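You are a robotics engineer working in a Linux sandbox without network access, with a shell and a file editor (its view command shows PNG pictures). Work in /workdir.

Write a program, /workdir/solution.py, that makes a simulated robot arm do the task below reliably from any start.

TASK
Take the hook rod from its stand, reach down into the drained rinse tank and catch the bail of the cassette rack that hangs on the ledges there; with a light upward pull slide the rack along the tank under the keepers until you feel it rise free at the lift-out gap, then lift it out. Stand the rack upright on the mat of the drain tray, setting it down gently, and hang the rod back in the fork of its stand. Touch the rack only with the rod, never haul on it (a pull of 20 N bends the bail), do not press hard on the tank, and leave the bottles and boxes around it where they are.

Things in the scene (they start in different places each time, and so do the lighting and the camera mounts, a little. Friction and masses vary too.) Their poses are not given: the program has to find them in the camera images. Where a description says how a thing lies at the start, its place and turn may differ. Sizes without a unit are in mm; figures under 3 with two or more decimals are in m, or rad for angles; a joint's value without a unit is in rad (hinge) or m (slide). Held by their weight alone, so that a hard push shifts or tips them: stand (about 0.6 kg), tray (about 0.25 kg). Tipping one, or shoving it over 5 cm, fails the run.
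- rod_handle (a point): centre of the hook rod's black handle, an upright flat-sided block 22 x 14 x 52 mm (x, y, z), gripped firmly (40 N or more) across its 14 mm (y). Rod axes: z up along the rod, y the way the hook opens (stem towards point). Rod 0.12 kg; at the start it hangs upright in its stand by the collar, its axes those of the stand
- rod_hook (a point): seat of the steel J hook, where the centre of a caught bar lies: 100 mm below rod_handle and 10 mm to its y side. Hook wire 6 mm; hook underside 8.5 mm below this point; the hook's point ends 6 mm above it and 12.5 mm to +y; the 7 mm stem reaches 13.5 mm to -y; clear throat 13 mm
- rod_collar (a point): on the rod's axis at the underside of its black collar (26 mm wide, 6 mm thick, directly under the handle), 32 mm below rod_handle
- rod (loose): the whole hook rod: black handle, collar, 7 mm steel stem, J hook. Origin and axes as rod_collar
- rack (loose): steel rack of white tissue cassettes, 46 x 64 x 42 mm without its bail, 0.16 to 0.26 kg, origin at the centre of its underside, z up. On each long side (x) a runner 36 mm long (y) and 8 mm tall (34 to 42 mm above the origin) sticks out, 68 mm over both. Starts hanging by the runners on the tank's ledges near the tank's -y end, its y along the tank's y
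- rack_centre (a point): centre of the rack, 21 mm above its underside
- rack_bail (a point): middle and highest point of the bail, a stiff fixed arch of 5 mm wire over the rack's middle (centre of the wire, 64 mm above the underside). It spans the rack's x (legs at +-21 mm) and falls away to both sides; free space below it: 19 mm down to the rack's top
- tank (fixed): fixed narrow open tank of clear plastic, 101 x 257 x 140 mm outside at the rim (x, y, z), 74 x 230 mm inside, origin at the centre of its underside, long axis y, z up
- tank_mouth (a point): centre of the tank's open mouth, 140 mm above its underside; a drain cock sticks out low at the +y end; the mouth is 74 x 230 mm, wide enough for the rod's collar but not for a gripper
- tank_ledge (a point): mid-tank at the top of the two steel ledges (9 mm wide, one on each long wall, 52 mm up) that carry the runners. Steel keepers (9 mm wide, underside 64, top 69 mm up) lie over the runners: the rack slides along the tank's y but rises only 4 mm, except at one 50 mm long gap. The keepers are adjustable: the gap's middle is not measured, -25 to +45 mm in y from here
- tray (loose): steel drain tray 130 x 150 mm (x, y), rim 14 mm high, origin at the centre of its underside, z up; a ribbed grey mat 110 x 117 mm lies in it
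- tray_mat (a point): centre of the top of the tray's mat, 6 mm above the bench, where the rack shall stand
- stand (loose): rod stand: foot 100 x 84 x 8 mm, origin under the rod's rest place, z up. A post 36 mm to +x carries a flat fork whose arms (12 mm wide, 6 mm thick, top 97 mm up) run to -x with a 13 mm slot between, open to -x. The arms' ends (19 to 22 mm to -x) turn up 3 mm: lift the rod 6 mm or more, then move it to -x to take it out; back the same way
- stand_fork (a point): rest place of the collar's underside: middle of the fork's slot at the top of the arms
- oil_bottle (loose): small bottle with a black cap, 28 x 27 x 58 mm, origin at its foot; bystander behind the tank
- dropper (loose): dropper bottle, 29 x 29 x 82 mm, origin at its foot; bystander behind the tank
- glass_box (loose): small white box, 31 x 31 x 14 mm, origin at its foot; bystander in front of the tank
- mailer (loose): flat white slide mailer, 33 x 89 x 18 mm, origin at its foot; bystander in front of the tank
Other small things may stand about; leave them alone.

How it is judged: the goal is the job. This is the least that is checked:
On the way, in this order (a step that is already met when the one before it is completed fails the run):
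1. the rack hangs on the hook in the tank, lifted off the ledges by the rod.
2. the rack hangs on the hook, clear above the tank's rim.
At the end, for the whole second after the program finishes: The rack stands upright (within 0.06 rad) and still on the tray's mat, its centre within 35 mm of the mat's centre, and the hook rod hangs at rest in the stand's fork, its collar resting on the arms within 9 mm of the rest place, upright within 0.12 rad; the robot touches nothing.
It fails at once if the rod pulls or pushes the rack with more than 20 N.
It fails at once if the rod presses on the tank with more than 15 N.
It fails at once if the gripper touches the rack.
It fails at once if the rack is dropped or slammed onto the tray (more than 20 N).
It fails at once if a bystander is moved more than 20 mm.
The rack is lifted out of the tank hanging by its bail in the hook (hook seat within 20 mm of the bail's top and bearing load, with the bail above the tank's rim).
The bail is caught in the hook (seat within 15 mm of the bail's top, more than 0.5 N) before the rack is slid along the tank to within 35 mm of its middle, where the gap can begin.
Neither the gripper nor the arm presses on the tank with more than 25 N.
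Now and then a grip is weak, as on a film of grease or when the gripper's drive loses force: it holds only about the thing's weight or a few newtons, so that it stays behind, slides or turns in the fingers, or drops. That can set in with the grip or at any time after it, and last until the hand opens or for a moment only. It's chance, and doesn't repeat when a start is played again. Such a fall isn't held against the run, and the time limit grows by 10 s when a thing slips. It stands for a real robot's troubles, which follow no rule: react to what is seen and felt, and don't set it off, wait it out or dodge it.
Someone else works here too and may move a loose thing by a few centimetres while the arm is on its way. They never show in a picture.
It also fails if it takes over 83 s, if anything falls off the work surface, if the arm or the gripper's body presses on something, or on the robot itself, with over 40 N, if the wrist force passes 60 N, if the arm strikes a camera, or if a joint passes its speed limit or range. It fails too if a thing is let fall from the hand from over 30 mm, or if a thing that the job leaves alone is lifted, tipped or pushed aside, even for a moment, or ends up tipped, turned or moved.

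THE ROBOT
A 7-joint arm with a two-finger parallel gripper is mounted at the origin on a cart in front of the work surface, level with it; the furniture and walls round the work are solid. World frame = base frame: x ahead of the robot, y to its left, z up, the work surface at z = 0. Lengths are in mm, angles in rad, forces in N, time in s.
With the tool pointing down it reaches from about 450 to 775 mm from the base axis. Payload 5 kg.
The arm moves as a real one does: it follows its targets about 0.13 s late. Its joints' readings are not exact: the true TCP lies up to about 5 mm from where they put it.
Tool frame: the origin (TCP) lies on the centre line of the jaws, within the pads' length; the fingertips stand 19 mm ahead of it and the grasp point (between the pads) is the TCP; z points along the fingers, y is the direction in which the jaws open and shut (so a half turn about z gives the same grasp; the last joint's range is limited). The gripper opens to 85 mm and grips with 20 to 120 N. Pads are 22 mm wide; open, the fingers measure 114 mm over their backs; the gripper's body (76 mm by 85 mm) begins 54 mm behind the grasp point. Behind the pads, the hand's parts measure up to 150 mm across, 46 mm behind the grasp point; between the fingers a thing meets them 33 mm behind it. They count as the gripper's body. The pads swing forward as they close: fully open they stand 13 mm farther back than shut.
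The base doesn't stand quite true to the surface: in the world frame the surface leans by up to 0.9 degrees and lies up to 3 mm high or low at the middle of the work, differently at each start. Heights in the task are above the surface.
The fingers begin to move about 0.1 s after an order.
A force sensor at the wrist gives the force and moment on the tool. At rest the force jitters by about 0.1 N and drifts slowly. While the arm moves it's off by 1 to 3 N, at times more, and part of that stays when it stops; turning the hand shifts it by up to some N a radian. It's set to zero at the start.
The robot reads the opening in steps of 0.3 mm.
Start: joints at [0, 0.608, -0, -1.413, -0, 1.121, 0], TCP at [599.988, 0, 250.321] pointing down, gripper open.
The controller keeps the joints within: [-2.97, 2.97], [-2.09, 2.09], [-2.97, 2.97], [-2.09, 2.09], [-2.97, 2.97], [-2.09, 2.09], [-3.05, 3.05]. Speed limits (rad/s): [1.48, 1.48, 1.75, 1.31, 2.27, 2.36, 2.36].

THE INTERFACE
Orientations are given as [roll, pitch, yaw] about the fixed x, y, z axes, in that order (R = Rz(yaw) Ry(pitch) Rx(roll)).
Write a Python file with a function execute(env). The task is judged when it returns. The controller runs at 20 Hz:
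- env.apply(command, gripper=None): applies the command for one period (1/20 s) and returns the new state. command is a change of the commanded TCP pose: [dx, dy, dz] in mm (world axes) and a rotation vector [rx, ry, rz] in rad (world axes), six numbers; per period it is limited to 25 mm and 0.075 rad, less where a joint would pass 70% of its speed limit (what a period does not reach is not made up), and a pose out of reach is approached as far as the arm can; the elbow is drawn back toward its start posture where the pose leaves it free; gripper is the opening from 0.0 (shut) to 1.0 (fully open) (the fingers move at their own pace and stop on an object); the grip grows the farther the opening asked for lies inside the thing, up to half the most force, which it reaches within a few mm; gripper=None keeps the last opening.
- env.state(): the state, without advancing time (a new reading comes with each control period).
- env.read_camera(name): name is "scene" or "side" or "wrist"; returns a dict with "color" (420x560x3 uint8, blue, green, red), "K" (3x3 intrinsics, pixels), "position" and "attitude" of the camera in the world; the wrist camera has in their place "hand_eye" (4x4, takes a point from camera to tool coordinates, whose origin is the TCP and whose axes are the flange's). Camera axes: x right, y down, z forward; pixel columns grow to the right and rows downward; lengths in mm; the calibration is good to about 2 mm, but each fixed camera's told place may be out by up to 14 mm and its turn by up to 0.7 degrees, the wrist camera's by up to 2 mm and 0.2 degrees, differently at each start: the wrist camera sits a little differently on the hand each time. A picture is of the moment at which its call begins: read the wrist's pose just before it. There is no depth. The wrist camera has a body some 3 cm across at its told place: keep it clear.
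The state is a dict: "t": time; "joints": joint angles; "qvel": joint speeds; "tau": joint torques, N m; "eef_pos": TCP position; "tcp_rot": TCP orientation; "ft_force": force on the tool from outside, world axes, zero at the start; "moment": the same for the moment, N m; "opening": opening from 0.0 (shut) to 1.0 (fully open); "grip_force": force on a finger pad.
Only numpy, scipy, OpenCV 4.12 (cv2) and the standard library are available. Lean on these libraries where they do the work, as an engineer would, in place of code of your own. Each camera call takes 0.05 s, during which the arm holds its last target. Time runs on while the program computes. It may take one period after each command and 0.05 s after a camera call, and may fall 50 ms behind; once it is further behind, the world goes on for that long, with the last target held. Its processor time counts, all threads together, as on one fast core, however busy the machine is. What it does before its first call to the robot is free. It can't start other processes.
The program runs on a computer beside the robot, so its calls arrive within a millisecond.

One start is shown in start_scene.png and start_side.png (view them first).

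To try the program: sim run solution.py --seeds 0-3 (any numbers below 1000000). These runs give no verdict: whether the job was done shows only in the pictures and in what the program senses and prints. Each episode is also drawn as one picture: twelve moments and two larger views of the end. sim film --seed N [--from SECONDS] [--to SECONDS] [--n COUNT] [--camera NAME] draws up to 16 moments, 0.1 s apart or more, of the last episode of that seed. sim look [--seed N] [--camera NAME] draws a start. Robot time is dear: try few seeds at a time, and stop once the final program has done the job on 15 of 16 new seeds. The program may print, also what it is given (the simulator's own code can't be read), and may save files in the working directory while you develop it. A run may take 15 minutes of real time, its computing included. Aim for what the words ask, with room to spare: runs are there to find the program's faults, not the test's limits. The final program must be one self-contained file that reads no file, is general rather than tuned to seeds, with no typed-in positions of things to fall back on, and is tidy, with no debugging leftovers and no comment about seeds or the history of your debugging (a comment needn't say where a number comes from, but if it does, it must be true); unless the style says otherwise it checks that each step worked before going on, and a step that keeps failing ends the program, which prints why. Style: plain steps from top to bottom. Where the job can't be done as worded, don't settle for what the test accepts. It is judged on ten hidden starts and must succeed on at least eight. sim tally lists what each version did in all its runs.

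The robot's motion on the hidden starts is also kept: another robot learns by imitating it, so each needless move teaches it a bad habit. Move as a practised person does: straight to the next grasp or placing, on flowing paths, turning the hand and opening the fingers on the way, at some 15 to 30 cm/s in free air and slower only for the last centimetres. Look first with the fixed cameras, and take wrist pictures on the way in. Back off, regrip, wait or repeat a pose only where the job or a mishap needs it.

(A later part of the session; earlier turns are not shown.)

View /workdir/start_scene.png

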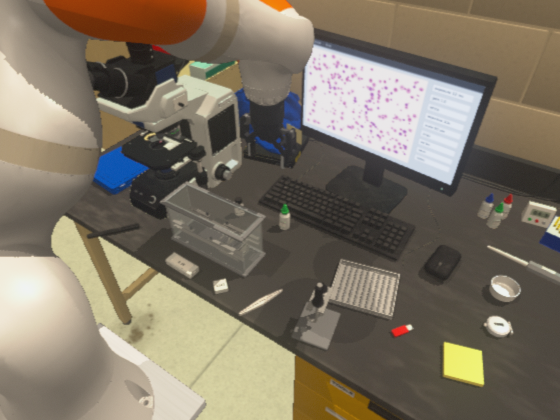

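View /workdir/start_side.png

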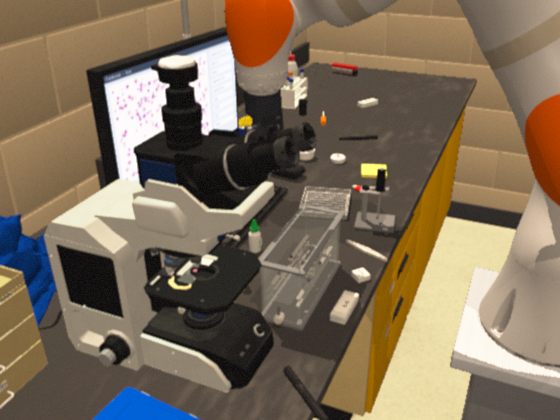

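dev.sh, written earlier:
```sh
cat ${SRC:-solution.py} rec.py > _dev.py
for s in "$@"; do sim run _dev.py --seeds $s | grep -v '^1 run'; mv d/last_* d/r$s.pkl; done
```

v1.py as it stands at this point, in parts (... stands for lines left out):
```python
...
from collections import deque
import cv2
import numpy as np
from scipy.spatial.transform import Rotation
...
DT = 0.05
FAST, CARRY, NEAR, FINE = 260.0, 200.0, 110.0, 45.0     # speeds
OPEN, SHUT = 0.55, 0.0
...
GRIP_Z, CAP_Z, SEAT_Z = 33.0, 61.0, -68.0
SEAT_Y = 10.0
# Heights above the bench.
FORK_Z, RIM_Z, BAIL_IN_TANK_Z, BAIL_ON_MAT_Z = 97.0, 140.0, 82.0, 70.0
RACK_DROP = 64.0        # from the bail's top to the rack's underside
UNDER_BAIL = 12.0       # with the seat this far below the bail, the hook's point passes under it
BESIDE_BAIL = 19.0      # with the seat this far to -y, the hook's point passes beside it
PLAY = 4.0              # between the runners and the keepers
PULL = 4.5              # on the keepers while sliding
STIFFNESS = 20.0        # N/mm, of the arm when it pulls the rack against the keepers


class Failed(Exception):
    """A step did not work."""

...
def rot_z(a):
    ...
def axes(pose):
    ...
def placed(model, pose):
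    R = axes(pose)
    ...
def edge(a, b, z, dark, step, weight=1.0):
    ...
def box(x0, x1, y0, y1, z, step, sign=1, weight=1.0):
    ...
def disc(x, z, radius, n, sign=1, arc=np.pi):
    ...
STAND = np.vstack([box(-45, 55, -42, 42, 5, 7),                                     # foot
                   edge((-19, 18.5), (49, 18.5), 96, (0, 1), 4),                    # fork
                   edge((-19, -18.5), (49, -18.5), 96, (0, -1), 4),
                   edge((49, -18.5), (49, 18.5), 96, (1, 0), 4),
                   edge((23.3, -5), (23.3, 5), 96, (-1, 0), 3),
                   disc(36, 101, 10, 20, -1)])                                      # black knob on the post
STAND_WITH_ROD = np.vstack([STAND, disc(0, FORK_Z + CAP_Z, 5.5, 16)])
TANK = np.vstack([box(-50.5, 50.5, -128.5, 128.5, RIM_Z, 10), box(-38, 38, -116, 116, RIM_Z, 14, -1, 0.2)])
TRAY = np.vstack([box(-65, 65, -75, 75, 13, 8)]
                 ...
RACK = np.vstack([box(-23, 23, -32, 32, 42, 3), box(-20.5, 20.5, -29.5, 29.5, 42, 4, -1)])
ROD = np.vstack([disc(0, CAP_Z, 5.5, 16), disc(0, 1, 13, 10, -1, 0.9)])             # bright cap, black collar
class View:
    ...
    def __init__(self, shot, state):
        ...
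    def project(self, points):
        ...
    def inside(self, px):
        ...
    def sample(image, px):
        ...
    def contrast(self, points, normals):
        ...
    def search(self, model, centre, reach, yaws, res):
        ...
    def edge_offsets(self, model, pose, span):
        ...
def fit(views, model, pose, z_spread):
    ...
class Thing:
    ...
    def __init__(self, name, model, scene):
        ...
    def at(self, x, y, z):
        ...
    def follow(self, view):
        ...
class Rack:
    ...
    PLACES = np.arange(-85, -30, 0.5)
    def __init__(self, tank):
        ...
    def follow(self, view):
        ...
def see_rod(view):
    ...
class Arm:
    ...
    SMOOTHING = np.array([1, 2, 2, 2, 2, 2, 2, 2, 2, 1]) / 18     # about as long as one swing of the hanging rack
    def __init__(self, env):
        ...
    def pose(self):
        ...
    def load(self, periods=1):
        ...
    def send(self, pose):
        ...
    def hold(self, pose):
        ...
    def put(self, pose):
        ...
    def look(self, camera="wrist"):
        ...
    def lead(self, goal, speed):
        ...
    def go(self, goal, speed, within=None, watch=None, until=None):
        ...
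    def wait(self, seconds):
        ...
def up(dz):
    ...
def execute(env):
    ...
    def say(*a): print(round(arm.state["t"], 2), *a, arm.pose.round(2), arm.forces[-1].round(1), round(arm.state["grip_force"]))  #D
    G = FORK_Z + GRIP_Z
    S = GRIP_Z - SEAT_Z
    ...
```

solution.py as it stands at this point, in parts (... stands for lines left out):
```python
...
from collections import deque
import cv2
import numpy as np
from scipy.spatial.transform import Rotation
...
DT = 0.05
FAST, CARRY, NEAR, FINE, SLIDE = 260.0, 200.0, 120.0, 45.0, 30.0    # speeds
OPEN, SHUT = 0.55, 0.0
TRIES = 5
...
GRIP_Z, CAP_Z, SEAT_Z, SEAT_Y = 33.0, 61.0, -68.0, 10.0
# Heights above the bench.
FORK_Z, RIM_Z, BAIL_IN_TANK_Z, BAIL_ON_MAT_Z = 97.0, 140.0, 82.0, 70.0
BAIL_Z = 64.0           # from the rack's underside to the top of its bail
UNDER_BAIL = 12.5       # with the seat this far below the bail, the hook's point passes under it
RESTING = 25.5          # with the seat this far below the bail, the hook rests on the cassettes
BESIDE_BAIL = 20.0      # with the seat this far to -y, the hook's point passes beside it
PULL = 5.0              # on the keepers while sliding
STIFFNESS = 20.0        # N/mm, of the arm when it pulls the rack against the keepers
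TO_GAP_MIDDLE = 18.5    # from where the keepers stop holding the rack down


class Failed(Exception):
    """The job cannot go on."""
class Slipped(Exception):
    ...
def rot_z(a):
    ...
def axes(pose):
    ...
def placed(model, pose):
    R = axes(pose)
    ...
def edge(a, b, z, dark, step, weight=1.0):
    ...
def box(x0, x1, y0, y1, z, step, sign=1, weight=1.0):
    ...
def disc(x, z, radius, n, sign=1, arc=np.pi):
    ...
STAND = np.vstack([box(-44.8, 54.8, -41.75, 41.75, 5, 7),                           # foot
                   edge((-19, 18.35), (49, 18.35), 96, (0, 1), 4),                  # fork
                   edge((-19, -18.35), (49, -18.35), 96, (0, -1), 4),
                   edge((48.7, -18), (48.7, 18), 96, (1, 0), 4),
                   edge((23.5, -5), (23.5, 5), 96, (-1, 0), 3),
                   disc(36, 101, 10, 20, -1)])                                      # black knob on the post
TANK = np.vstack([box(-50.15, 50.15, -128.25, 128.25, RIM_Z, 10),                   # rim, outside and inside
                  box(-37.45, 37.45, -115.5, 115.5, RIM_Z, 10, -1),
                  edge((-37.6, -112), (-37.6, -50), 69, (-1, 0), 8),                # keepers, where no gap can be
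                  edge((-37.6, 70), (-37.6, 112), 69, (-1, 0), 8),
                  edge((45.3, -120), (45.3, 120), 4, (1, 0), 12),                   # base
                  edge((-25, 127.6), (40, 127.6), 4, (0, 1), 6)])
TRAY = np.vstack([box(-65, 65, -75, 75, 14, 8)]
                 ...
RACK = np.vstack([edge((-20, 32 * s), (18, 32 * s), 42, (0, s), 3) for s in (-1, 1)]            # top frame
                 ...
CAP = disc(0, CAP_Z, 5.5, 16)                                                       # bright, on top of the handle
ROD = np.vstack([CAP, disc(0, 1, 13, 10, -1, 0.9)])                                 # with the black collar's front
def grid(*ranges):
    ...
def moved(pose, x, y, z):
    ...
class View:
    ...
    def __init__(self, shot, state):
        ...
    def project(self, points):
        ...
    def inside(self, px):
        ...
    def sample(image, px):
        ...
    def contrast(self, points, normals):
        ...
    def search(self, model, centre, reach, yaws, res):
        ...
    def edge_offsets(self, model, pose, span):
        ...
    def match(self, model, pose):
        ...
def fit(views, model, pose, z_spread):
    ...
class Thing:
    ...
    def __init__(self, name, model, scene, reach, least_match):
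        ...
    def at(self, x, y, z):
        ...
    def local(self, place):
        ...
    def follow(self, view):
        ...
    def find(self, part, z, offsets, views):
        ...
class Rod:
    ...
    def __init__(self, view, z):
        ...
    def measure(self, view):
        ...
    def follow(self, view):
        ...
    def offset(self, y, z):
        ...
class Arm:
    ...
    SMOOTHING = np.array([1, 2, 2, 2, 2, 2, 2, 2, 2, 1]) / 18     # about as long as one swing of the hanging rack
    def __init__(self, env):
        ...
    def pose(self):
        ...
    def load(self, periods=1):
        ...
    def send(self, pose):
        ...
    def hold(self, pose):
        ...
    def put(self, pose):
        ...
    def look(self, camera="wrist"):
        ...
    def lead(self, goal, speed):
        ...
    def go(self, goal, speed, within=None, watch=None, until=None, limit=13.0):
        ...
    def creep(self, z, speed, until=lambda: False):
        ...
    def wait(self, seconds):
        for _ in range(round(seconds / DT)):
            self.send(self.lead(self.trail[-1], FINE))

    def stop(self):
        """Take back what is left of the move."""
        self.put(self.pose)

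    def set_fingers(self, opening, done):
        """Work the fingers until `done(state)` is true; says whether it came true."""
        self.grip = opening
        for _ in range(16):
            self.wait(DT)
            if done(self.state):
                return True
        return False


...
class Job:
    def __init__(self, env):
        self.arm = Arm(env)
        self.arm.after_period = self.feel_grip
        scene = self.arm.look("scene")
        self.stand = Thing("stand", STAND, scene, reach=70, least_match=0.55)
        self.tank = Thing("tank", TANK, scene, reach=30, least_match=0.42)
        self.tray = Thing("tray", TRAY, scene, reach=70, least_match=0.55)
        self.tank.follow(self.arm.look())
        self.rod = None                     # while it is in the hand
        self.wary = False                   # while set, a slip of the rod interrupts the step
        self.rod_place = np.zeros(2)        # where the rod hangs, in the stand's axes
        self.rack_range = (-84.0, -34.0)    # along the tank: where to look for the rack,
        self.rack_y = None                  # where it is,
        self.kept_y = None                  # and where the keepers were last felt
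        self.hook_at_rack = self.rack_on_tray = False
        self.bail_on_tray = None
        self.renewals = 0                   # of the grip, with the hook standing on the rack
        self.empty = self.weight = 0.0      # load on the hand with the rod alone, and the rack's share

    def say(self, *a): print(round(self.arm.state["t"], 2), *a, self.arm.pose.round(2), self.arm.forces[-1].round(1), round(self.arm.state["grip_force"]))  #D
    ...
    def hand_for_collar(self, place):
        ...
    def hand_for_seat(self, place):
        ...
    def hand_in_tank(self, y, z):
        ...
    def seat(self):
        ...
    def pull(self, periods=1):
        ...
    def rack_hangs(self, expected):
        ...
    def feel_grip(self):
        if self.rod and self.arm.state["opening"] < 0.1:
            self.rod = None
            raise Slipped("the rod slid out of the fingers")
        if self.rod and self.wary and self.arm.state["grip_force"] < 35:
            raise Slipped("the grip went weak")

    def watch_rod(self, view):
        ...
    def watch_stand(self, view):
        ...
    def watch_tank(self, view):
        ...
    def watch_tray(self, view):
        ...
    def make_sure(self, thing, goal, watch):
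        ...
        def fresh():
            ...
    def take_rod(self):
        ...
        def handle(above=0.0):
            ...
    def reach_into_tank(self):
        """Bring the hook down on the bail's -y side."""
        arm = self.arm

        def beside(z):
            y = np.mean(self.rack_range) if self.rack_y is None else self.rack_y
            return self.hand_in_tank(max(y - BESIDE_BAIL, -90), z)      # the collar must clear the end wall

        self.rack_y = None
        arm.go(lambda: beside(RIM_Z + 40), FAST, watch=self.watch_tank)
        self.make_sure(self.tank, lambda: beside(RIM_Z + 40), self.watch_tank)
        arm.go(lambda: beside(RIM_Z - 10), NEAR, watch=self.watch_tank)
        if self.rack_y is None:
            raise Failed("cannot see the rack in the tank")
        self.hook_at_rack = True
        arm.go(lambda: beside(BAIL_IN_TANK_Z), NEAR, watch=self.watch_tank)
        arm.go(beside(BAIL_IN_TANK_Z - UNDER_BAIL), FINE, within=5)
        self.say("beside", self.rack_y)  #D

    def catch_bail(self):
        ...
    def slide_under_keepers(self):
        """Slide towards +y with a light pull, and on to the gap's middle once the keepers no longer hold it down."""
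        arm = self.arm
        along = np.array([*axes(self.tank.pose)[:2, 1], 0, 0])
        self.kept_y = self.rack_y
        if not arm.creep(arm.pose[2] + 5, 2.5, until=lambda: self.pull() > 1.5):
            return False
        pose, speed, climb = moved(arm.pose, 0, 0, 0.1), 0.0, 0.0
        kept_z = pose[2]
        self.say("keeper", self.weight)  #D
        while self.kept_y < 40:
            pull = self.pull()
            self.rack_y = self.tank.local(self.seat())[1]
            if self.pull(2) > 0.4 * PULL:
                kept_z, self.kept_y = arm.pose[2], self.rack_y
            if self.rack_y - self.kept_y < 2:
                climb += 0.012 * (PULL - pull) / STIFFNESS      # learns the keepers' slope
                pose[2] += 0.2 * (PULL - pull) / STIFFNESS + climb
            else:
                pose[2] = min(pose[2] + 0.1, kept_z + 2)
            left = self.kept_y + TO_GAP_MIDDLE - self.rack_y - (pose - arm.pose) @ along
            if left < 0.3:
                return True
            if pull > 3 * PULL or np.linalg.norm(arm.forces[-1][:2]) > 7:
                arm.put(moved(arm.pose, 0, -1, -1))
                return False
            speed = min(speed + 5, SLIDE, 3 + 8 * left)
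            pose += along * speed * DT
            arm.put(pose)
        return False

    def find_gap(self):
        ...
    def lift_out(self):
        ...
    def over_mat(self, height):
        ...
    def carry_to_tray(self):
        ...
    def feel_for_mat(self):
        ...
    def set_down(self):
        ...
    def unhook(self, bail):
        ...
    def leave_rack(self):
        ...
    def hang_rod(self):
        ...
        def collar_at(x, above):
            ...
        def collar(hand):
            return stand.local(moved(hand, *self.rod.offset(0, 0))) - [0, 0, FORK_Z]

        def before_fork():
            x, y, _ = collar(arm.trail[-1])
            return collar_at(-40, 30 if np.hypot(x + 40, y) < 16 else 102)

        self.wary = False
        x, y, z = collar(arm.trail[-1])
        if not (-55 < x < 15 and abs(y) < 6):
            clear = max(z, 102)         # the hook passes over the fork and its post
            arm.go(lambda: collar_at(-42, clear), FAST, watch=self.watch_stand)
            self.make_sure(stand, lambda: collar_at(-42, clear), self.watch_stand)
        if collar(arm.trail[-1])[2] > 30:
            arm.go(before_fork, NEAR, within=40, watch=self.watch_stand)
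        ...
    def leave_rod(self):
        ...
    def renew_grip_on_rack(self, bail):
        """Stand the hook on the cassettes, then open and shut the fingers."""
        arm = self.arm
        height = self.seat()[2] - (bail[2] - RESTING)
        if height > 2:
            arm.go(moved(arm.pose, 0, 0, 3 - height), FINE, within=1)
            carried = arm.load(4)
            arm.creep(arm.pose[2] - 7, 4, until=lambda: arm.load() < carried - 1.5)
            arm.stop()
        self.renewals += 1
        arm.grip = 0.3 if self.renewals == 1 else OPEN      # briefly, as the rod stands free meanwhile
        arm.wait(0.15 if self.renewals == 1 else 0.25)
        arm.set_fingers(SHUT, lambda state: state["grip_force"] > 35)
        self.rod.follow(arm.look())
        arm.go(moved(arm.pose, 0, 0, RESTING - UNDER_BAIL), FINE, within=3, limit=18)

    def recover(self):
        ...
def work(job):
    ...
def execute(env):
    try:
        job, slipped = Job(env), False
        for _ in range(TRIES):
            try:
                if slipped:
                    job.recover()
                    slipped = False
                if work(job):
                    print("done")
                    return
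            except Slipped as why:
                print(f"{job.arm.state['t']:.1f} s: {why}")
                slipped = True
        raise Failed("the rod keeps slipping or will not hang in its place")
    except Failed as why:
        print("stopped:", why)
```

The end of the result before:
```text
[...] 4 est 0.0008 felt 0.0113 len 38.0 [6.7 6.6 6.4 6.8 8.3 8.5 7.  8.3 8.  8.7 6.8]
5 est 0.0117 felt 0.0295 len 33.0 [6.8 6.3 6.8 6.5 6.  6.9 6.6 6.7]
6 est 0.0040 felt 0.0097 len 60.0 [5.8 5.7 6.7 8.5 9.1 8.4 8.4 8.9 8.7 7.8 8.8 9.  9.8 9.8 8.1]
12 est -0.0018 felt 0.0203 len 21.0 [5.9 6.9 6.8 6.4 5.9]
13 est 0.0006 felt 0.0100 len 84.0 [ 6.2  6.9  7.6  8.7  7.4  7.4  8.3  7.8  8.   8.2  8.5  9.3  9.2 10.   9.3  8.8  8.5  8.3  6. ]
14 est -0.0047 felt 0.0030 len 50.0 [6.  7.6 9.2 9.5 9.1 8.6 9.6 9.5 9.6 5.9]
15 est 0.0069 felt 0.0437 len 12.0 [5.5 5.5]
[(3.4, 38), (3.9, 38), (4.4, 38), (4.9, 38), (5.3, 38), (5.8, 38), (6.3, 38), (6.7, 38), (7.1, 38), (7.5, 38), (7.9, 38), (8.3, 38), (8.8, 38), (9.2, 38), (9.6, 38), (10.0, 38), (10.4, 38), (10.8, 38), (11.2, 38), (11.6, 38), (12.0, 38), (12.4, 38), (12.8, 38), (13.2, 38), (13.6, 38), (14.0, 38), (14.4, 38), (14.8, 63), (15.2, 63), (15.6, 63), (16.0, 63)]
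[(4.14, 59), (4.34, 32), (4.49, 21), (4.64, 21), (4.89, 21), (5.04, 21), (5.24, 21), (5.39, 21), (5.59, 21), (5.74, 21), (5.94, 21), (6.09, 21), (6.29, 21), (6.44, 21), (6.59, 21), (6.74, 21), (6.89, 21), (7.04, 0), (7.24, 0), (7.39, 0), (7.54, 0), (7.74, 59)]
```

```bash
cd /workdir; python3 - <<'E'
s=open('solution.py').read()
def rep(a,b):
    global s
    assert s.count(a)==1,(s.count(a),a);s=s.replace(a,b)
rep("PULL = 5.0 ","PULL = 4.5 ")
rep("moved(arm.pose, 0, 0, 0.1), 0.0, 0.0","moved(arm.pose, 0, 0, 0.25), 0.0, 0.0")
rep('self.arm.state["grip_force"] < 35','self.arm.state["grip_force"] < FIRM')
rep('state["grip_force"] > 35','state["grip_force"] > FIRM')
rep("TRIES = 5","FIRM = 50.0             # a sound grip reads about 60 N\nTRIES = 5")
rep('''    def set_fingers(''','''    def brake(self):
        """Come to rest from any speed, gently enough for a weak grip."""
        stride = (self.sent[-1] - self.sent[0]) / 2
        if np.linalg.norm(stride[:3]) < 3:
            self.stop()
            return
        for share in (0.8, 0.6, 0.4, 0.2):
            self.put(self.sent[-1] + share * stride)

    def set_fingers(''')
rep('''        self.wary = False
        arm.stop()
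''','''        self.wary = False
        arm.brake()
''')
rep('''        arm.go(lambda: beside(RIM_Z + 40), FAST, watch=self.watch_tank)
        self.make_sure(self.tank, lambda: beside(RIM_Z + 40), self.watch_tank)
''','''        arm.go(lambda: beside(RIM_Z + 45), FAST, watch=self.watch_tank)
        arm.go(lambda: beside(RIM_Z + 18), NEAR, watch=self.watch_tank)
        self.make_sure(self.tank, lambda: beside(RIM_Z + 18), self.watch_tank)
''')
rep('''                    print("done")
''','''                    off_mat = np.linalg.norm(job.tray.local(job.bail_on_tray)[:2])
                    print(f"done: rack set down {off_mat:.0f} mm from the mat's centre, "
                          f"rod hangs {np.linalg.norm(job.rod_place):.0f} mm from its rest place")
''')
open('dev_solution.py','w').write(s)
E
cat > strip.sh <<'E'
grep -v '#D$' dev_solution.py | cat -s > solution.py
python3 - <<'P'
import re
s=open('solution.py').read()
s=re.sub(r'\n\n(?=(class |def |# -----|STAND = ))',r'\n\n\n',s)
s=re.sub(r'(# -{20,} [a-z ]+)\n\n\n',r'\1\n\n',s)
open('solution.py','w').write(s)
P
E
sh strip.sh; sed -i 's/SRC:-solution.py/SRC:-dev_solution.py/' dev.sh; sed -n '1,112p;205,800p' solution.py
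```

```text
"""Lift the cassette rack out of the rinse tank with the hook rod, stand it on the tray and hang the rod back.

Units are mm, rad, N and s. The hand always points down, so its pose is [x, y, z, yaw].
"""
from collections import deque

import cv2
import numpy as np
from scipy.spatial.transform import Rotation

cv2.setNumThreads(1)

DT = 0.05
FAST, CARRY, NEAR, FINE, SLIDE = 260.0, 200.0, 120.0, 45.0, 30.0    # speeds
OPEN, SHUT = 0.55, 0.0
FIRM = 50.0             # a sound grip reads about 60 N
TRIES = 5

# Along the rod, from the underside of its collar.
GRIP_Z, CAP_Z, SEAT_Z, SEAT_Y = 33.0, 61.0, -68.0, 10.0
# Heights above the bench.
FORK_Z, RIM_Z, BAIL_IN_TANK_Z, BAIL_ON_MAT_Z = 97.0, 140.0, 82.0, 70.0
BAIL_Z = 64.0           # from the rack's underside to the top of its bail
UNDER_BAIL = 12.5       # with the seat this far below the bail, the hook's point passes under it
RESTING = 25.5          # with the seat this far below the bail, the hook rests on the cassettes
BESIDE_BAIL = 20.0      # with the seat this far to -y, the hook's point passes beside it
PULL = 4.5              # on the keepers while sliding
STIFFNESS = 20.0        # N/mm, of the arm when it pulls the rack against the keepers
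TO_GAP_MIDDLE = 18.5    # from where the keepers stop holding the rack down


class Failed(Exception):
    """The job cannot go on."""


class Slipped(Exception):
    """The grip on the rod is weak, or the rod has moved in the fingers."""


# ---------------------------------------------------------------- shapes

def rot_z(a):
    c, s = np.cos(a), np.sin(a)
    return np.array([[c, -s, 0], [s, c, 0], [0, 0, 1.0]])


def axes(pose):
    """Axes of a thing whose pose also has its lean: [x, y, z, yaw, lean about x, lean about y]."""
    return Rotation.from_rotvec([*pose[4:], 0]).as_matrix() @ rot_z(pose[3])


def placed(model, pose):
    R = axes(pose)
    return model[:, :3] @ R.T + pose[:3], model[:, 3:5] @ R[:, :2].T


def edge(a, b, z, dark, step, weight=1.0):
    """Samples of a level edge from a to b; `dark` points to its darker side. Rows: x, y, z, nx, ny, weight."""
    n = max(1, round(np.hypot(b[0] - a[0], b[1] - a[1]) / step))
    u = (np.arange(n)[:, None] + 0.5) / n
    return np.hstack([np.add(a, u * np.subtract(b, a)), np.tile([z, *dark, weight], (n, 1))])


def box(x0, x1, y0, y1, z, step, sign=1, weight=1.0):
    """Outline of a level rectangle, brighter (sign 1) or darker (sign -1) than what is round it."""
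    sides = [((x0, y0), (x0, y1), (-sign, 0)), ((x1, y0), (x1, y1), (sign, 0)),
             ((x0, y0), (x1, y0), (0, -sign)), ((x0, y1), (x1, y1), (0, sign))]
    return np.vstack([edge(a, b, z, dark, step, weight) for a, b, dark in sides])


def disc(x, z, radius, n, sign=1, arc=np.pi):
    """Outline of a level disc on the x axis, or the part of it within `arc` of +x."""
    a = ((np.arange(n) + 0.5) / n * 2 - 1) * arc
    c, s = np.cos(a), np.sin(a)
    return np.column_stack([x + radius * c, radius * s, np.full(n, z), sign * c, sign * s, np.ones(n)])


STAND = np.vstack([box(-44.8, 54.8, -41.75, 41.75, 5, 7),                           # foot
                   edge((-19, 18.35), (49, 18.35), 96, (0, 1), 4),                  # fork
                   edge((-19, -18.35), (49, -18.35), 96, (0, -1), 4),
                   edge((48.7, -18), (48.7, 18), 96, (1, 0), 4),
                   edge((23.5, -5), (23.5, 5), 96, (-1, 0), 3),
                   disc(36, 101, 10, 20, -1)])                                      # black knob on the post
TANK = np.vstack([box(-50.15, 50.15, -128.25, 128.25, RIM_Z, 10),                   # rim, outside and inside
                  box(-37.45, 37.45, -115.5, 115.5, RIM_Z, 10, -1),
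                  edge((-37.6, -112), (-37.6, -50), 69, (-1, 0), 8),                # keepers, where no gap can be
                  edge((-37.6, 70), (-37.6, 112), 69, (-1, 0), 8),
                  edge((45.3, -120), (45.3, 120), 4, (1, 0), 12),                   # base
                  edge((-25, 127.6), (40, 127.6), 4, (0, 1), 6)])
TRAY = np.vstack([box(-65, 65, -75, 75, 14, 8)]
                 + [edge((-50, y + 2.8 * s), (50, y + 2.8 * s), 6, (0, -s), 25, 0.3)    # ribs of the mat
                    for y in range(-56, 57, 14) for s in (-1, 1)])
RACK = np.vstack([edge((-20, 32 * s), (18, 32 * s), 42, (0, s), 3) for s in (-1, 1)]            # top frame
                 + [edge((-20, 29.5 * s), (18, 29.5 * s), 42, (0, -s), 2) for s in (-1, 1)]
                 + [edge((-20.5, -29), (-20.5, 29), 42, (1, 0), 4)]
                 + [edge((-12, 2.5 * s), (12, 2.5 * s), 62, (0, s), 3) for s in (-1, 1)]        # bail
                 + [box(-18.5, -14.5, y - 2.5, y + 2.5, 38, 5) for y in (-22.5, -15, -7.5, 15, 22.5)])  # cassettes' ends
CAP = disc(0, CAP_Z, 5.5, 16)                                                       # bright, on top of the handle
ROD = np.vstack([CAP, disc(0, 1, 13, 10, -1, 0.9)])                                 # with the black collar's front


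def grid(*ranges):
    """All combinations of the values in some (start, stop, step) ranges, one to a row."""
    return np.stack(np.meshgrid(*(np.arange(a, b + step / 2, step) for a, b, step in ranges)), -1).reshape(-1, len(ranges))


def moved(pose, x, y, z):
    """A hand pose, shifted along its own axes."""
    return pose + [*rot_z(pose[3]) @ [x, y, z], 0]


# ---------------------------------------------------------------- seeing

def fit(views, model, pose, z_spread):
    """Robust least-squares fit of the model's edges to the pictures, starting from `pose`."""
    expected, pose = pose * [1, 1, 1, 1, 0, 0], pose.copy()
    unit = np.array([1, 1, 1, 0.01, 0.01, 0.01])
    prior = np.diag([0.01, 0.01, 4 / z_spread ** 2, 0.01, 4, 4])
    for span in (4, 3, 2, 2):
        r, J, w = map(np.concatenate, zip(*(view.edge_offsets(model, pose, span) for view in views)))
        step = np.zeros(6)
        for _ in range(5):
            trust = w / (1 + (3 * (r - J @ step) / span) ** 2) ** 2
            step = np.linalg.solve(J.T @ (J * trust[:, None]) + prior, J.T @ (trust * r) + prior @ ((expected - pose) / unit))
        pose += step * unit
    return pose


class Thing:
    """A thing that stands on the bench: found by the scene camera, then followed by the wrist camera."""

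    def __init__(self, name, model, scene, reach, least_match):
        self.name, self.model, self.reach, self.least_match = name, model, reach, least_match
        self.views, self.z_spread = [], 3.0
        pose, score = scene.search(model, (540, -80, 0), (230, 400), np.arange(-0.8, 0.81, 0.05), 3)
        if score < 0.25:
            raise Failed(f"cannot find the {name}")
        self.pose = fit([scene], model, pose, 0.3) * [1, 1, 1, 1, 0, 0]

    def at(self, x, y, z):
        """Place and yaw of a point given in the thing's own axes."""
        return np.array([*self.pose[:3] + axes(self.pose) @ [x, y, z], self.pose[3]])

    def local(self, place):
        return (place[:3] - self.pose[:3]) @ axes(self.pose)

    def follow(self, view):
        """Refine the pose with a new picture, or start afresh from it if the thing is somewhere else."""
        if view.inside(view.project(placed(self.model, self.pose)[0])).mean() < 0.65:
            return
        pose, _ = view.search(self.model, self.pose, (self.reach,) * 2, self.pose[3] + np.arange(-0.24, 0.25, 0.04), 2)
        pose = fit([view], self.model, pose, self.z_spread)
        match = view.match(self.model, pose)
        if match < self.least_match:
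            return
        views = self.views[-2:] + [view]
        joint = max((fit(views, self.model, start, self.z_spread) for start in (self.pose, pose)),
                    key=lambda candidate: sum(v.match(self.model, candidate) for v in views))
        if view.match(self.model, joint) > match - 0.15:
            self.views, self.pose = views, joint
        else:
            self.views, self.pose = [view], pose

    def find(self, part, z, offsets, views):
        """Which of the offsets (x, y) of a part at height z on this thing the pictures show best, and how well."""
        R = axes(self.pose)
        points = part[:, :3] @ R.T + (self.at(0, 0, z)[:3] + offsets @ R[:, :2].T)[:, None]
        votes = np.mean([view.contrast(points, part[:, 3:5] @ R[:, :2].T) for view in views], 0)
        return offsets[votes.argmax()], votes.max()


class Rod:
    """How the rod lies in the hand: where its collar was at the grip, and how far it has slid and turned since."""

    def __init__(self, view, z):
        places = grid((-9, 9, 0.25), (-3, 3, 0.25), (z, z, 1))
        votes = view.contrast((CAP[:, :3] + places[:, None]) @ view.hand.T + view.tcp, CAP[:, 3:5] @ view.hand[:, :2].T)
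        self.collar, self.slide, self.turn = places[votes.argmax()], 0.0, 0.0
        self.seen = votes.max() > 0.45
        self.at_grip = self.measure(view)[0]

    def measure(self, view):
        """The slide and turn that fit the cap and collar in the picture best, and how well."""
        ways = grid((-4, 42, 0.5), (-0.5, 0.5, 0.02))
        x = self.collar[0] + ROD[:, 0]
        z = self.collar[2] + ROD[:, 2] - ways[:, :1]
        c, s = np.cos(ways[:, 1:]), np.sin(ways[:, 1:])
        points = np.stack([c * x + s * z, np.broadcast_to(self.collar[1] + ROD[:, 1], z.shape), c * z - s * x], -1)
        votes = view.contrast(points @ view.hand.T + view.tcp, ROD[:, 3:5] @ view.hand[:, :2].T)
        return ways[votes.argmax()], votes.max()

    def follow(self, view):
        way, vote = self.measure(view)
        slide, turn = way - self.at_grip
        self.seen = vote > 0.45
        if self.seen and (abs(slide - self.slide) > 1.6 or abs(turn - self.turn) > 0.05):
            self.slide, self.turn = slide, turn

    def offset(self, y, z):
        """From the TCP to a point of the rod, in the hand's axes."""
        return Rotation.from_rotvec([0, self.turn, 0]).apply(self.collar + [0, y, z - self.slide])


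# ---------------------------------------------------------------- moving

class Arm:
    """Moves the hand. A leading point runs along straight legs and the hand follows its smoothed trail."""

    SMOOTHING = np.array([1, 2, 2, 2, 2, 2, 2, 2, 2, 1]) / 18     # about as long as one swing of the hanging rack

    def __init__(self, env):
        self.env, self.state = env, env.state()
        self.sent = deque([self.pose] * 3, maxlen=3)
        self.expected = self.pose
        self.forces = deque([np.array(self.state["ft_force"])], maxlen=8)
        self.grip, self.next_look = None, 0.0
        self.after_period = lambda: None
        self.hold(self.pose)

    @property
    def pose(self):
        return np.array([*self.state["eef_pos"], self.state["tcp_rot"][2]])

    def load(self, periods=1):
        """The downward force on the hand, averaged over the last periods."""
        return -np.mean(list(self.forces)[-periods:], axis=0)[2]

    def send(self, pose):
        """One control period. What the controller cut from earlier commands is made up, judged by the arm's lag."""
        change, before = pose - self.sent[-1], self.state["t"]
        self.state = self.env.apply([*change[:3], 0, 0, change[3]], self.grip)
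        self.forces.append(np.array(self.state["ft_force"]))
        for target in [self.sent[-1]] * (round((self.state["t"] - before) / DT) - 1) + [pose.copy()]:
            self.sent.append(target)
            self.expected += 0.52 * (0.55 * self.sent[1] + 0.45 * self.sent[0] - self.expected)
        lost = self.pose - self.expected
        if np.linalg.norm(lost[:3]) > 1 and np.linalg.norm(self.forces[-1]) < 8:
            self.sent = deque([target + lost for target in self.sent], maxlen=3)
            self.expected += lost
        self.after_period()

    def hold(self, pose):
        self.trail = deque([pose.copy()] * len(self.SMOOTHING), maxlen=len(self.SMOOTHING))

    def put(self, pose):
        """One period without smoothing, for moves that are steered by feel."""
        self.hold(pose)
        self.send(pose)

    def look(self, camera="wrist"):
        state = self.env.state()
        return View(self.env.read_camera(camera), state)

    def lead(self, goal, speed):
        """Advance the leading point by one period; gives the smoothed pose."""
        here = self.trail[-1]
        gap = goal - here
        outward = abs(gap[:2] @ here[:2]) / np.linalg.norm(here[:2])        # the elbow limits this speed
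        periods = max(np.linalg.norm(gap[:3]) / speed, outward / 155, abs(gap[3]) / 0.8) / DT
        self.trail.append(here + gap / max(periods, 1))
        return self.SMOOTHING @ self.trail

    def go(self, goal, speed, within=None, watch=None, until=None, limit=13.0):
        """Head for `goal` (a pose, or a function that gives it), passing wrist pictures to `watch` on the way.

        Returns while still moving, so that the next leg blends in, or else once the hand is `within` so many mm.
        Stops short and returns True if `until()` comes true.
        """
        aim = goal if callable(goal) else lambda: goal
        deadline = self.state["t"] + 8
        while self.state["t"] < deadline:
            pose = self.lead(aim(), speed)
            if watch and self.state["t"] >= self.next_look:
                self.send((pose + self.lead(aim(), speed)) / 2)     # the picture takes a period of its own
                self.next_look = self.state["t"] + 0.29
                watch(self.look())
            else:
                self.send(pose)
            if until and until():
                self.stop()
                return True
            if np.linalg.norm(self.forces[-1]) > limit:
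                self.put(self.pose + [*self.forces[-1] / STIFFNESS, 0])
                raise Failed("the hand ran into something")
            if np.linalg.norm(self.trail[-1][:3] - aim()[:3]) < 0.5:
                if within is None or np.linalg.norm(self.pose[:3] - aim()[:3]) < within:
                    return False
        raise Failed("the hand does not reach its goal")

    def creep(self, z, speed, until=lambda: False):
        """Straight up or down to height z, unsmoothed. Stops short and returns True if `until()` comes true."""
        pose = self.sent[-1].copy()
        while abs(z - pose[2]) > 1e-6:
            pose[2] += np.clip(z - pose[2], -speed * DT, speed * DT)
            self.put(pose)
            if until():
                return True
        return False

    def wait(self, seconds):
        for _ in range(round(seconds / DT)):
            self.send(self.lead(self.trail[-1], FINE))

    def stop(self):
        """Take back what is left of the move."""
        self.put(self.pose)

    def brake(self):
        """Come to rest from any speed, gently enough for a weak grip."""
        stride = (self.sent[-1] - self.sent[0]) / 2
        if np.linalg.norm(stride[:3]) < 3:
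            self.stop()
            return
        for share in (0.8, 0.6, 0.4, 0.2):
            self.put(self.sent[-1] + share * stride)

    def set_fingers(self, opening, done):
< truncated lines 318-382 >
...e grip went weak")

    def watch_rod(self, view):
        before = self.rod.slide, self.rod.turn
        self.rod.follow(view)
        if self.wary and (not self.rod.seen or (self.rod.slide, self.rod.turn) != before):
            raise Slipped("the rod moved in the fingers")

    def watch_stand(self, view):
        self.stand.follow(view)
        if self.rod:
            self.watch_rod(view)
        elif view in self.stand.views:
            place, vote = self.stand.find(CAP, FORK_Z, grid((-16, 16, 0.5), (-5, 5, 0.5)), [view])
            self.rod_place = place if vote > 0.45 else None

    def watch_tank(self, view):
        self.watch_rod(view)
        self.tank.follow(view)
        if view in self.tank.views:
            views = [v for v in self.tank.views if view.time - v.time < 1.5]
            place, vote = self.tank.find(RACK, BAIL_IN_TANK_Z - BAIL_Z, grid((-3, 3, 1), (*self.rack_range, 0.5)), views)
            if vote > 0.25:
                self.rack_y = place[1]

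    def watch_tray(self, view):
        self.watch_rod(view)
        self.tray.follow(view)

    def make_sure(self, thing, goal, watch):
        """Stay above a thing until the wrist camera has a fresh picture of it."""
        def fresh():
            return thing.views and self.arm.state["t"] - thing.views[-1].time < 0.8
        give_up = self.arm.state["t"] + 2
        while not fresh():
            if self.arm.state["t"] > give_up:
                raise Failed(f"the wrist camera does not find the {thing.name}")
            self.arm.go(goal, NEAR, watch=watch)

    # ---- steps

    def take_rod(self):
        arm, stand = self.arm, self.stand

        def handle(above=0.0):
            place = stand.at(*(self.rod_place if self.rod_place is not None else (0, 0)), FORK_Z + GRIP_Z)
            astride = np.linalg.norm(place[:2] - arm.trail[-1][:2]) < 14
            return moved(place, 0, 0, above if astride else 75)

        arm.grip = OPEN
        if np.linalg.norm(handle()[:2] - arm.pose[:2]) > 14:
            arm.go(lambda: handle(75), FAST, watch=self.watch_stand)
            self.make_sure(stand, lambda: handle(75), self.watch_stand)
        arm.go(handle, NEAR, within=3, watch=self.watch_stand)
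        if self.rod_place is None:
            raise Failed("the rod is not in its stand")
        if not arm.set_fingers(SHUT, lambda state: state["grip_force"] > 1 and state["opening"] < 0.18):
            raise Slipped("the fingers closed on nothing")
        self.rod = Rod(arm.look(), stand.at(0, 0, FORK_Z)[2] - arm.pose[2])
        self.wary, stand.z_spread = True, 0.1
        arm.go(self.hand_for_collar(stand.at(*self.rod_place, FORK_Z + 11)), FINE, within=7, limit=35)
        self.watch_rod(arm.look())
        arm.go(self.hand_for_collar(stand.at(-40, 0, FORK_Z + 25)), NEAR, watch=self.watch_rod)
        arm.go(self.hand_for_collar(stand.at(-42, 0, RIM_Z + 18 - SEAT_Z)), FAST, watch=self.watch_rod)

    def reach_into_tank(self):
        """Bring the hook down on the bail's -y side."""
        arm = self.arm

        def beside(z):
            y = np.mean(self.rack_range) if self.rack_y is None else self.rack_y
            return self.hand_in_tank(max(y - BESIDE_BAIL, -90), z)      # the collar must clear the end wall

        self.rack_y = None
        arm.go(lambda: beside(RIM_Z + 45), FAST, watch=self.watch_tank)
        arm.go(lambda: beside(RIM_Z + 18), NEAR, watch=self.watch_tank)
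        self.make_sure(self.tank, lambda: beside(RIM_Z + 18), self.watch_tank)
        arm.go(lambda: beside(RIM_Z - 10), NEAR, watch=self.watch_tank)
        if self.rack_y is None:
            raise Failed("cannot see the rack in the tank")
        self.hook_at_rack = True
        arm.go(lambda: beside(BAIL_IN_TANK_Z), NEAR, watch=self.watch_tank)
        arm.go(beside(BAIL_IN_TANK_Z - UNDER_BAIL), FINE, within=5)

    def catch_bail(self):
        """Pass the hook under the bail and rise until the rack hangs between the ledges and the keepers."""
        arm = self.arm
        for _ in range(3):
            if not self.hook_at_rack:
                self.reach_into_tank()
            arm.go(self.hand_in_tank(self.rack_y, BAIL_IN_TANK_Z - UNDER_BAIL), FINE, within=7)
            arm.go(self.hand_in_tank(self.rack_y, BAIL_IN_TANK_Z - 3), FINE, within=2.5)
            self.watch_rod(arm.look())
            self.empty = arm.load(6)
            top = self.hand_in_tank(self.rack_y, BAIL_IN_TANK_Z + 7)[2]
            while arm.creep(top, 6, until=lambda: arm.load(2) > self.empty + 0.9):
                arm.creep(arm.pose[2] + 2.2, 5)
                self.weight = arm.load(5) - self.empty
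                if self.weight > 0.9:
                    return
            self.watch_rod(arm.look())
            print("the hook missed the bail")
            arm.go(self.hand_in_tank(self.rack_y, RIM_Z + 40), NEAR, watch=self.watch_rod)
            self.hook_at_rack = False
        raise Failed("the hook keeps missing the bail")

    def slide_under_keepers(self):
        """Slide towards +y with a light pull, and on to the gap's middle once the keepers no longer hold it down."""
        arm = self.arm
        along = np.array([*axes(self.tank.pose)[:2, 1], 0, 0])
        self.kept_y = self.rack_y
        if not arm.creep(arm.pose[2] + 5, 2.5, until=lambda: self.pull() > 1.5):
            return False
        pose, speed, climb = moved(arm.pose, 0, 0, 0.25), 0.0, 0.0
        kept_z = pose[2]
        while self.kept_y < 40:
            pull = self.pull()
            self.rack_y = self.tank.local(self.seat())[1]
            if self.pull(2) > 0.4 * PULL:
                kept_z, self.kept_y = arm.pose[2], self.rack_y
            if self.rack_y - self.kept_y < 2:
                climb += 0.012 * (PULL - pull) / STIFFNESS      # learns the keepers' slope
                pose[2] += 0.2 * (PULL - pull) / STIFFNESS + climb
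            else:
                pose[2] = min(pose[2] + 0.1, kept_z + 2)
            left = self.kept_y + TO_GAP_MIDDLE - self.rack_y - (pose - arm.pose) @ along
            if left < 0.3:
                return True
            if pull > 3 * PULL or np.linalg.norm(arm.forces[-1][:2]) > 7:
                arm.put(moved(arm.pose, 0, -1, -1))
                return False
            speed = min(speed + 5, SLIDE, 3 + 8 * left)
            pose += along * speed * DT
            arm.put(pose)
        return False

    def find_gap(self):
        """Slide the rack to the lift-out gap and feel it rise free there."""
        arm = self.arm
        for _ in range(3):
            level = arm.sent[-1][2]
            if self.kept_y is not None:     # a further try starts well under the keepers
                back = max(self.kept_y - 10, -72)
                arm.go(moved(arm.sent[-1], 0, back - self.rack_y, 0), SLIDE, within=1)
                self.rack_y = back
            if self.slide_under_keepers():
                if not arm.creep(arm.pose[2] + 7, 10, until=lambda: self.pull() > 3):
                    self.watch_rod(arm.look())
                    if self.pull(6) > -self.weight / 2:
                        return
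                arm.stop()
            self.watch_rod(arm.look())
            print("the rack did not rise free")
            arm.go(moved(arm.pose, 0, 0, level - arm.pose[2]), FINE, within=0.5)
        raise Failed("cannot find the lift-out gap")

    def lift_out(self):
        y = self.tank.local(self.seat())[1]
        self.wary = self.hook_at_rack = False       # with the rack in the air there is nowhere to renew the grip
        self.arm.go(self.hand_in_tank(y, BAIL_IN_TANK_Z + 24), FINE)
        self.arm.go(self.hand_in_tank(y, RIM_Z + BAIL_Z + 32), NEAR, watch=self.watch_rod)
        if not self.rack_hangs(expected=True):
            raise Failed("the rack has come off the hook")

    def over_mat(self, height):
        """The hand's pose with the rack so high over the mat's middle; off the middle it keeps above the tray's rim."""
        hand = self.hand_for_seat(self.tray.at(0, 0, BAIL_ON_MAT_Z))
        centred = np.linalg.norm(hand[:2] - self.arm.trail[-1][:2]) < 5
        return moved(hand, 0, 0, height if centred else max(height, 20))

    def carry_to_tray(self):
        self.arm.go(lambda: self.over_mat(RIM_Z - 5), CARRY, watch=self.watch_tray)
        self.make_sure(self.tray, lambda: self.over_mat(RIM_Z - 5), self.watch_tray)
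        self.arm.go(lambda: self.over_mat(45), CARRY, watch=self.watch_tray)

    def feel_for_mat(self):
        """Lower the rack until the mat takes its weight."""
        arm = self.arm
        unloaded, lowest = arm.load(5) - self.weight / 2, arm.pose[2] - 20
        while arm.creep(lowest, 15, until=lambda: arm.load(2) < unloaded):
            self.bail_on_tray = moved(self.seat(), 0, 0, 1)
            arm.creep(arm.sent[-1][2] - 2.2, 15)
            self.empty = arm.load(4)
            if self.empty < unloaded:
                return
        raise Failed("the rack's weight does not come off the hook over the mat")

    def set_down(self):
        """Stand the rack on the mat, and see that it is in the middle."""
        arm = self.arm
        for _ in range(3):
            arm.go(lambda: self.over_mat(14), NEAR, watch=self.watch_tray)
            arm.go(lambda: self.over_mat(4), 30, within=4, watch=self.watch_tray)
            self.feel_for_mat()
            view = arm.look()
            self.tray.follow(view)
            if np.linalg.norm(self.tray.local(self.bail_on_tray)[:2]) < 12:
                self.rack_on_tray = self.hook_at_rack = self.wary = True
                self.watch_rod(view)
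                return
            print("the tray has moved")
            arm.go(moved(arm.pose, 0, 0, 20), FINE, within=10)
        raise Failed("cannot set the rack down in the middle of the mat")

    def unhook(self, bail):
        """Take the hook out from under the bail and up past it."""
        arm = self.arm
        arm.go(self.hand_for_seat(moved(bail, 0, 0, -UNDER_BAIL)), FINE, within=5)
        arm.go(self.hand_for_seat(moved(bail, 0, -BESIDE_BAIL, -UNDER_BAIL)), FINE, within=6)
        self.wary = self.hook_at_rack = False
        arm.go(self.hand_for_seat(moved(bail, 0, -BESIDE_BAIL, 10)), NEAR)

    def leave_rack(self):
        """Unhook the rack on the tray, and feel that it stays behind."""
        arm = self.arm
        for _ in range(3):
            self.unhook(self.bail_on_tray)
            arm.go(self.hand_for_seat(moved(self.bail_on_tray, 0, -BESIDE_BAIL, 58)), NEAR)
            if not self.rack_hangs(expected=False):
                return
            print("the rack is still on the hook")
            self.set_down()
        raise Failed("the hook does not come free of the bail")

    def hang_rod(self):
        """Bring the rod into the fork from its open side, lower it until the collar is felt to rest, and let go."""
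        arm, stand = self.arm, self.stand

        def collar_at(x, above):
            return self.hand_for_collar(stand.at(x, 0, FORK_Z + above))

        def collar(hand):
            return stand.local(moved(hand, *self.rod.offset(0, 0))) - [0, 0, FORK_Z]

        def before_fork():
            x, y, _ = collar(arm.trail[-1])
            return collar_at(-40, 30 if np.hypot(x + 40, y) < 16 else 102)

        self.wary = False
        x, y, z = collar(arm.trail[-1])
        if not (-55 < x < 15 and abs(y) < 6):
            clear = max(z, 102)         # the hook passes over the fork and its post
            arm.go(lambda: collar_at(-42, clear), FAST, watch=self.watch_stand)
            self.make_sure(stand, lambda: collar_at(-42, clear), self.watch_stand)
        if collar(arm.trail[-1])[2] > 30:
            arm.go(before_fork, NEAR, within=40, watch=self.watch_stand)
        if collar(arm.pose)[2] > 2:
            arm.go(lambda: collar_at(0, 14), NEAR, watch=self.watch_stand)
            arm.go(lambda: collar_at(0, 2), FINE, within=1.5, watch=self.watch_rod)
            carried = arm.load(4)
            arm.creep(collar_at(0, -4.5)[2], 3.5, until=lambda: arm.load() < carried - 1.5)
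            arm.stop()
        self.rod = None
        arm.set_fingers(OPEN, lambda state: state["opening"] > 0.3)

    def leave_rod(self):
        """Draw the hand back; says whether the rod is seen hanging in its place."""
        self.arm.go(moved(self.arm.trail[-1], 0, 0, 65), NEAR, within=4)
        self.watch_stand(self.arm.look())
        return self.rod_place is not None and np.linalg.norm(self.rod_place) < 6

    # ---- after a slip

    def renew_grip_on_rack(self, bail):
        """Stand the hook on the cassettes, then open and shut the fingers."""
        arm = self.arm
        height = self.seat()[2] - (bail[2] - RESTING)
        if height > 2:
            arm.go(moved(arm.pose, 0, 0, 3 - height), FINE, within=1)
            carried = arm.load(4)
            arm.creep(arm.pose[2] - 7, 4, until=lambda: arm.load() < carried - 1.5)
            arm.stop()
        self.renewals += 1
        arm.grip = 0.3 if self.renewals == 1 else OPEN      # briefly, as the rod stands free meanwhile
        arm.wait(0.15 if self.renewals == 1 else 0.25)
        arm.set_fingers(SHUT, lambda state: state["grip_force"] > FIRM)
        self.rod.follow(arm.look())
        arm.go(moved(arm.pose, 0, 0, RESTING - UNDER_BAIL), FINE, within=3, limit=18)

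    def recover(self):
        """Get a sound grip again, or put the rod in its stand to take it anew."""
        arm = self.arm
        self.wary = False
        arm.brake()
        at_stand = np.linalg.norm(self.stand.local(arm.pose)[:2]) < 60
        if not self.rod:
            if not at_stand:
                raise Failed("the rod has fallen, and this program cannot pick it up")
            arm.set_fingers(OPEN, lambda state: state["opening"] > 0.4)
            return
        arm.go(arm.sent[-1], FINE, within=1)
        self.rod.follow(arm.look())
        if self.hook_at_rack and self.rack_on_tray:
            self.renew_grip_on_rack(self.bail_on_tray)
            return
        if self.hook_at_rack:
            bail = self.tank.at(0, self.rack_y, BAIL_IN_TANK_Z)
            self.renew_grip_on_rack(bail)
            if self.renewals == 1 and self.rod.slide < 12 and abs(self.rod.turn) < 0.07:
                self.wary = True
                return
            self.rack_range = (self.rack_y - 10, self.rack_y + 10)
            self.unhook(bail)
        if not at_stand:
            lead = arm.trail[-1]
            arm.go(moved(lead, 0, 0, max(0, self.hand_in_tank(0, RIM_Z + 45)[2] - lead[2])), NEAR)
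        self.hang_rod()


def work(job):
    """The steps that are still to be done; says whether the job is finished."""
    if not job.rack_on_tray:
        if not job.rod:
            job.take_rod()
        job.catch_bail()
        job.find_gap()
        job.lift_out()
        job.carry_to_tray()
        job.set_down()
    if job.hook_at_rack:
        job.leave_rack()
    if not job.rod:
        job.take_rod()
    job.hang_rod()
    return job.leave_rod()
```

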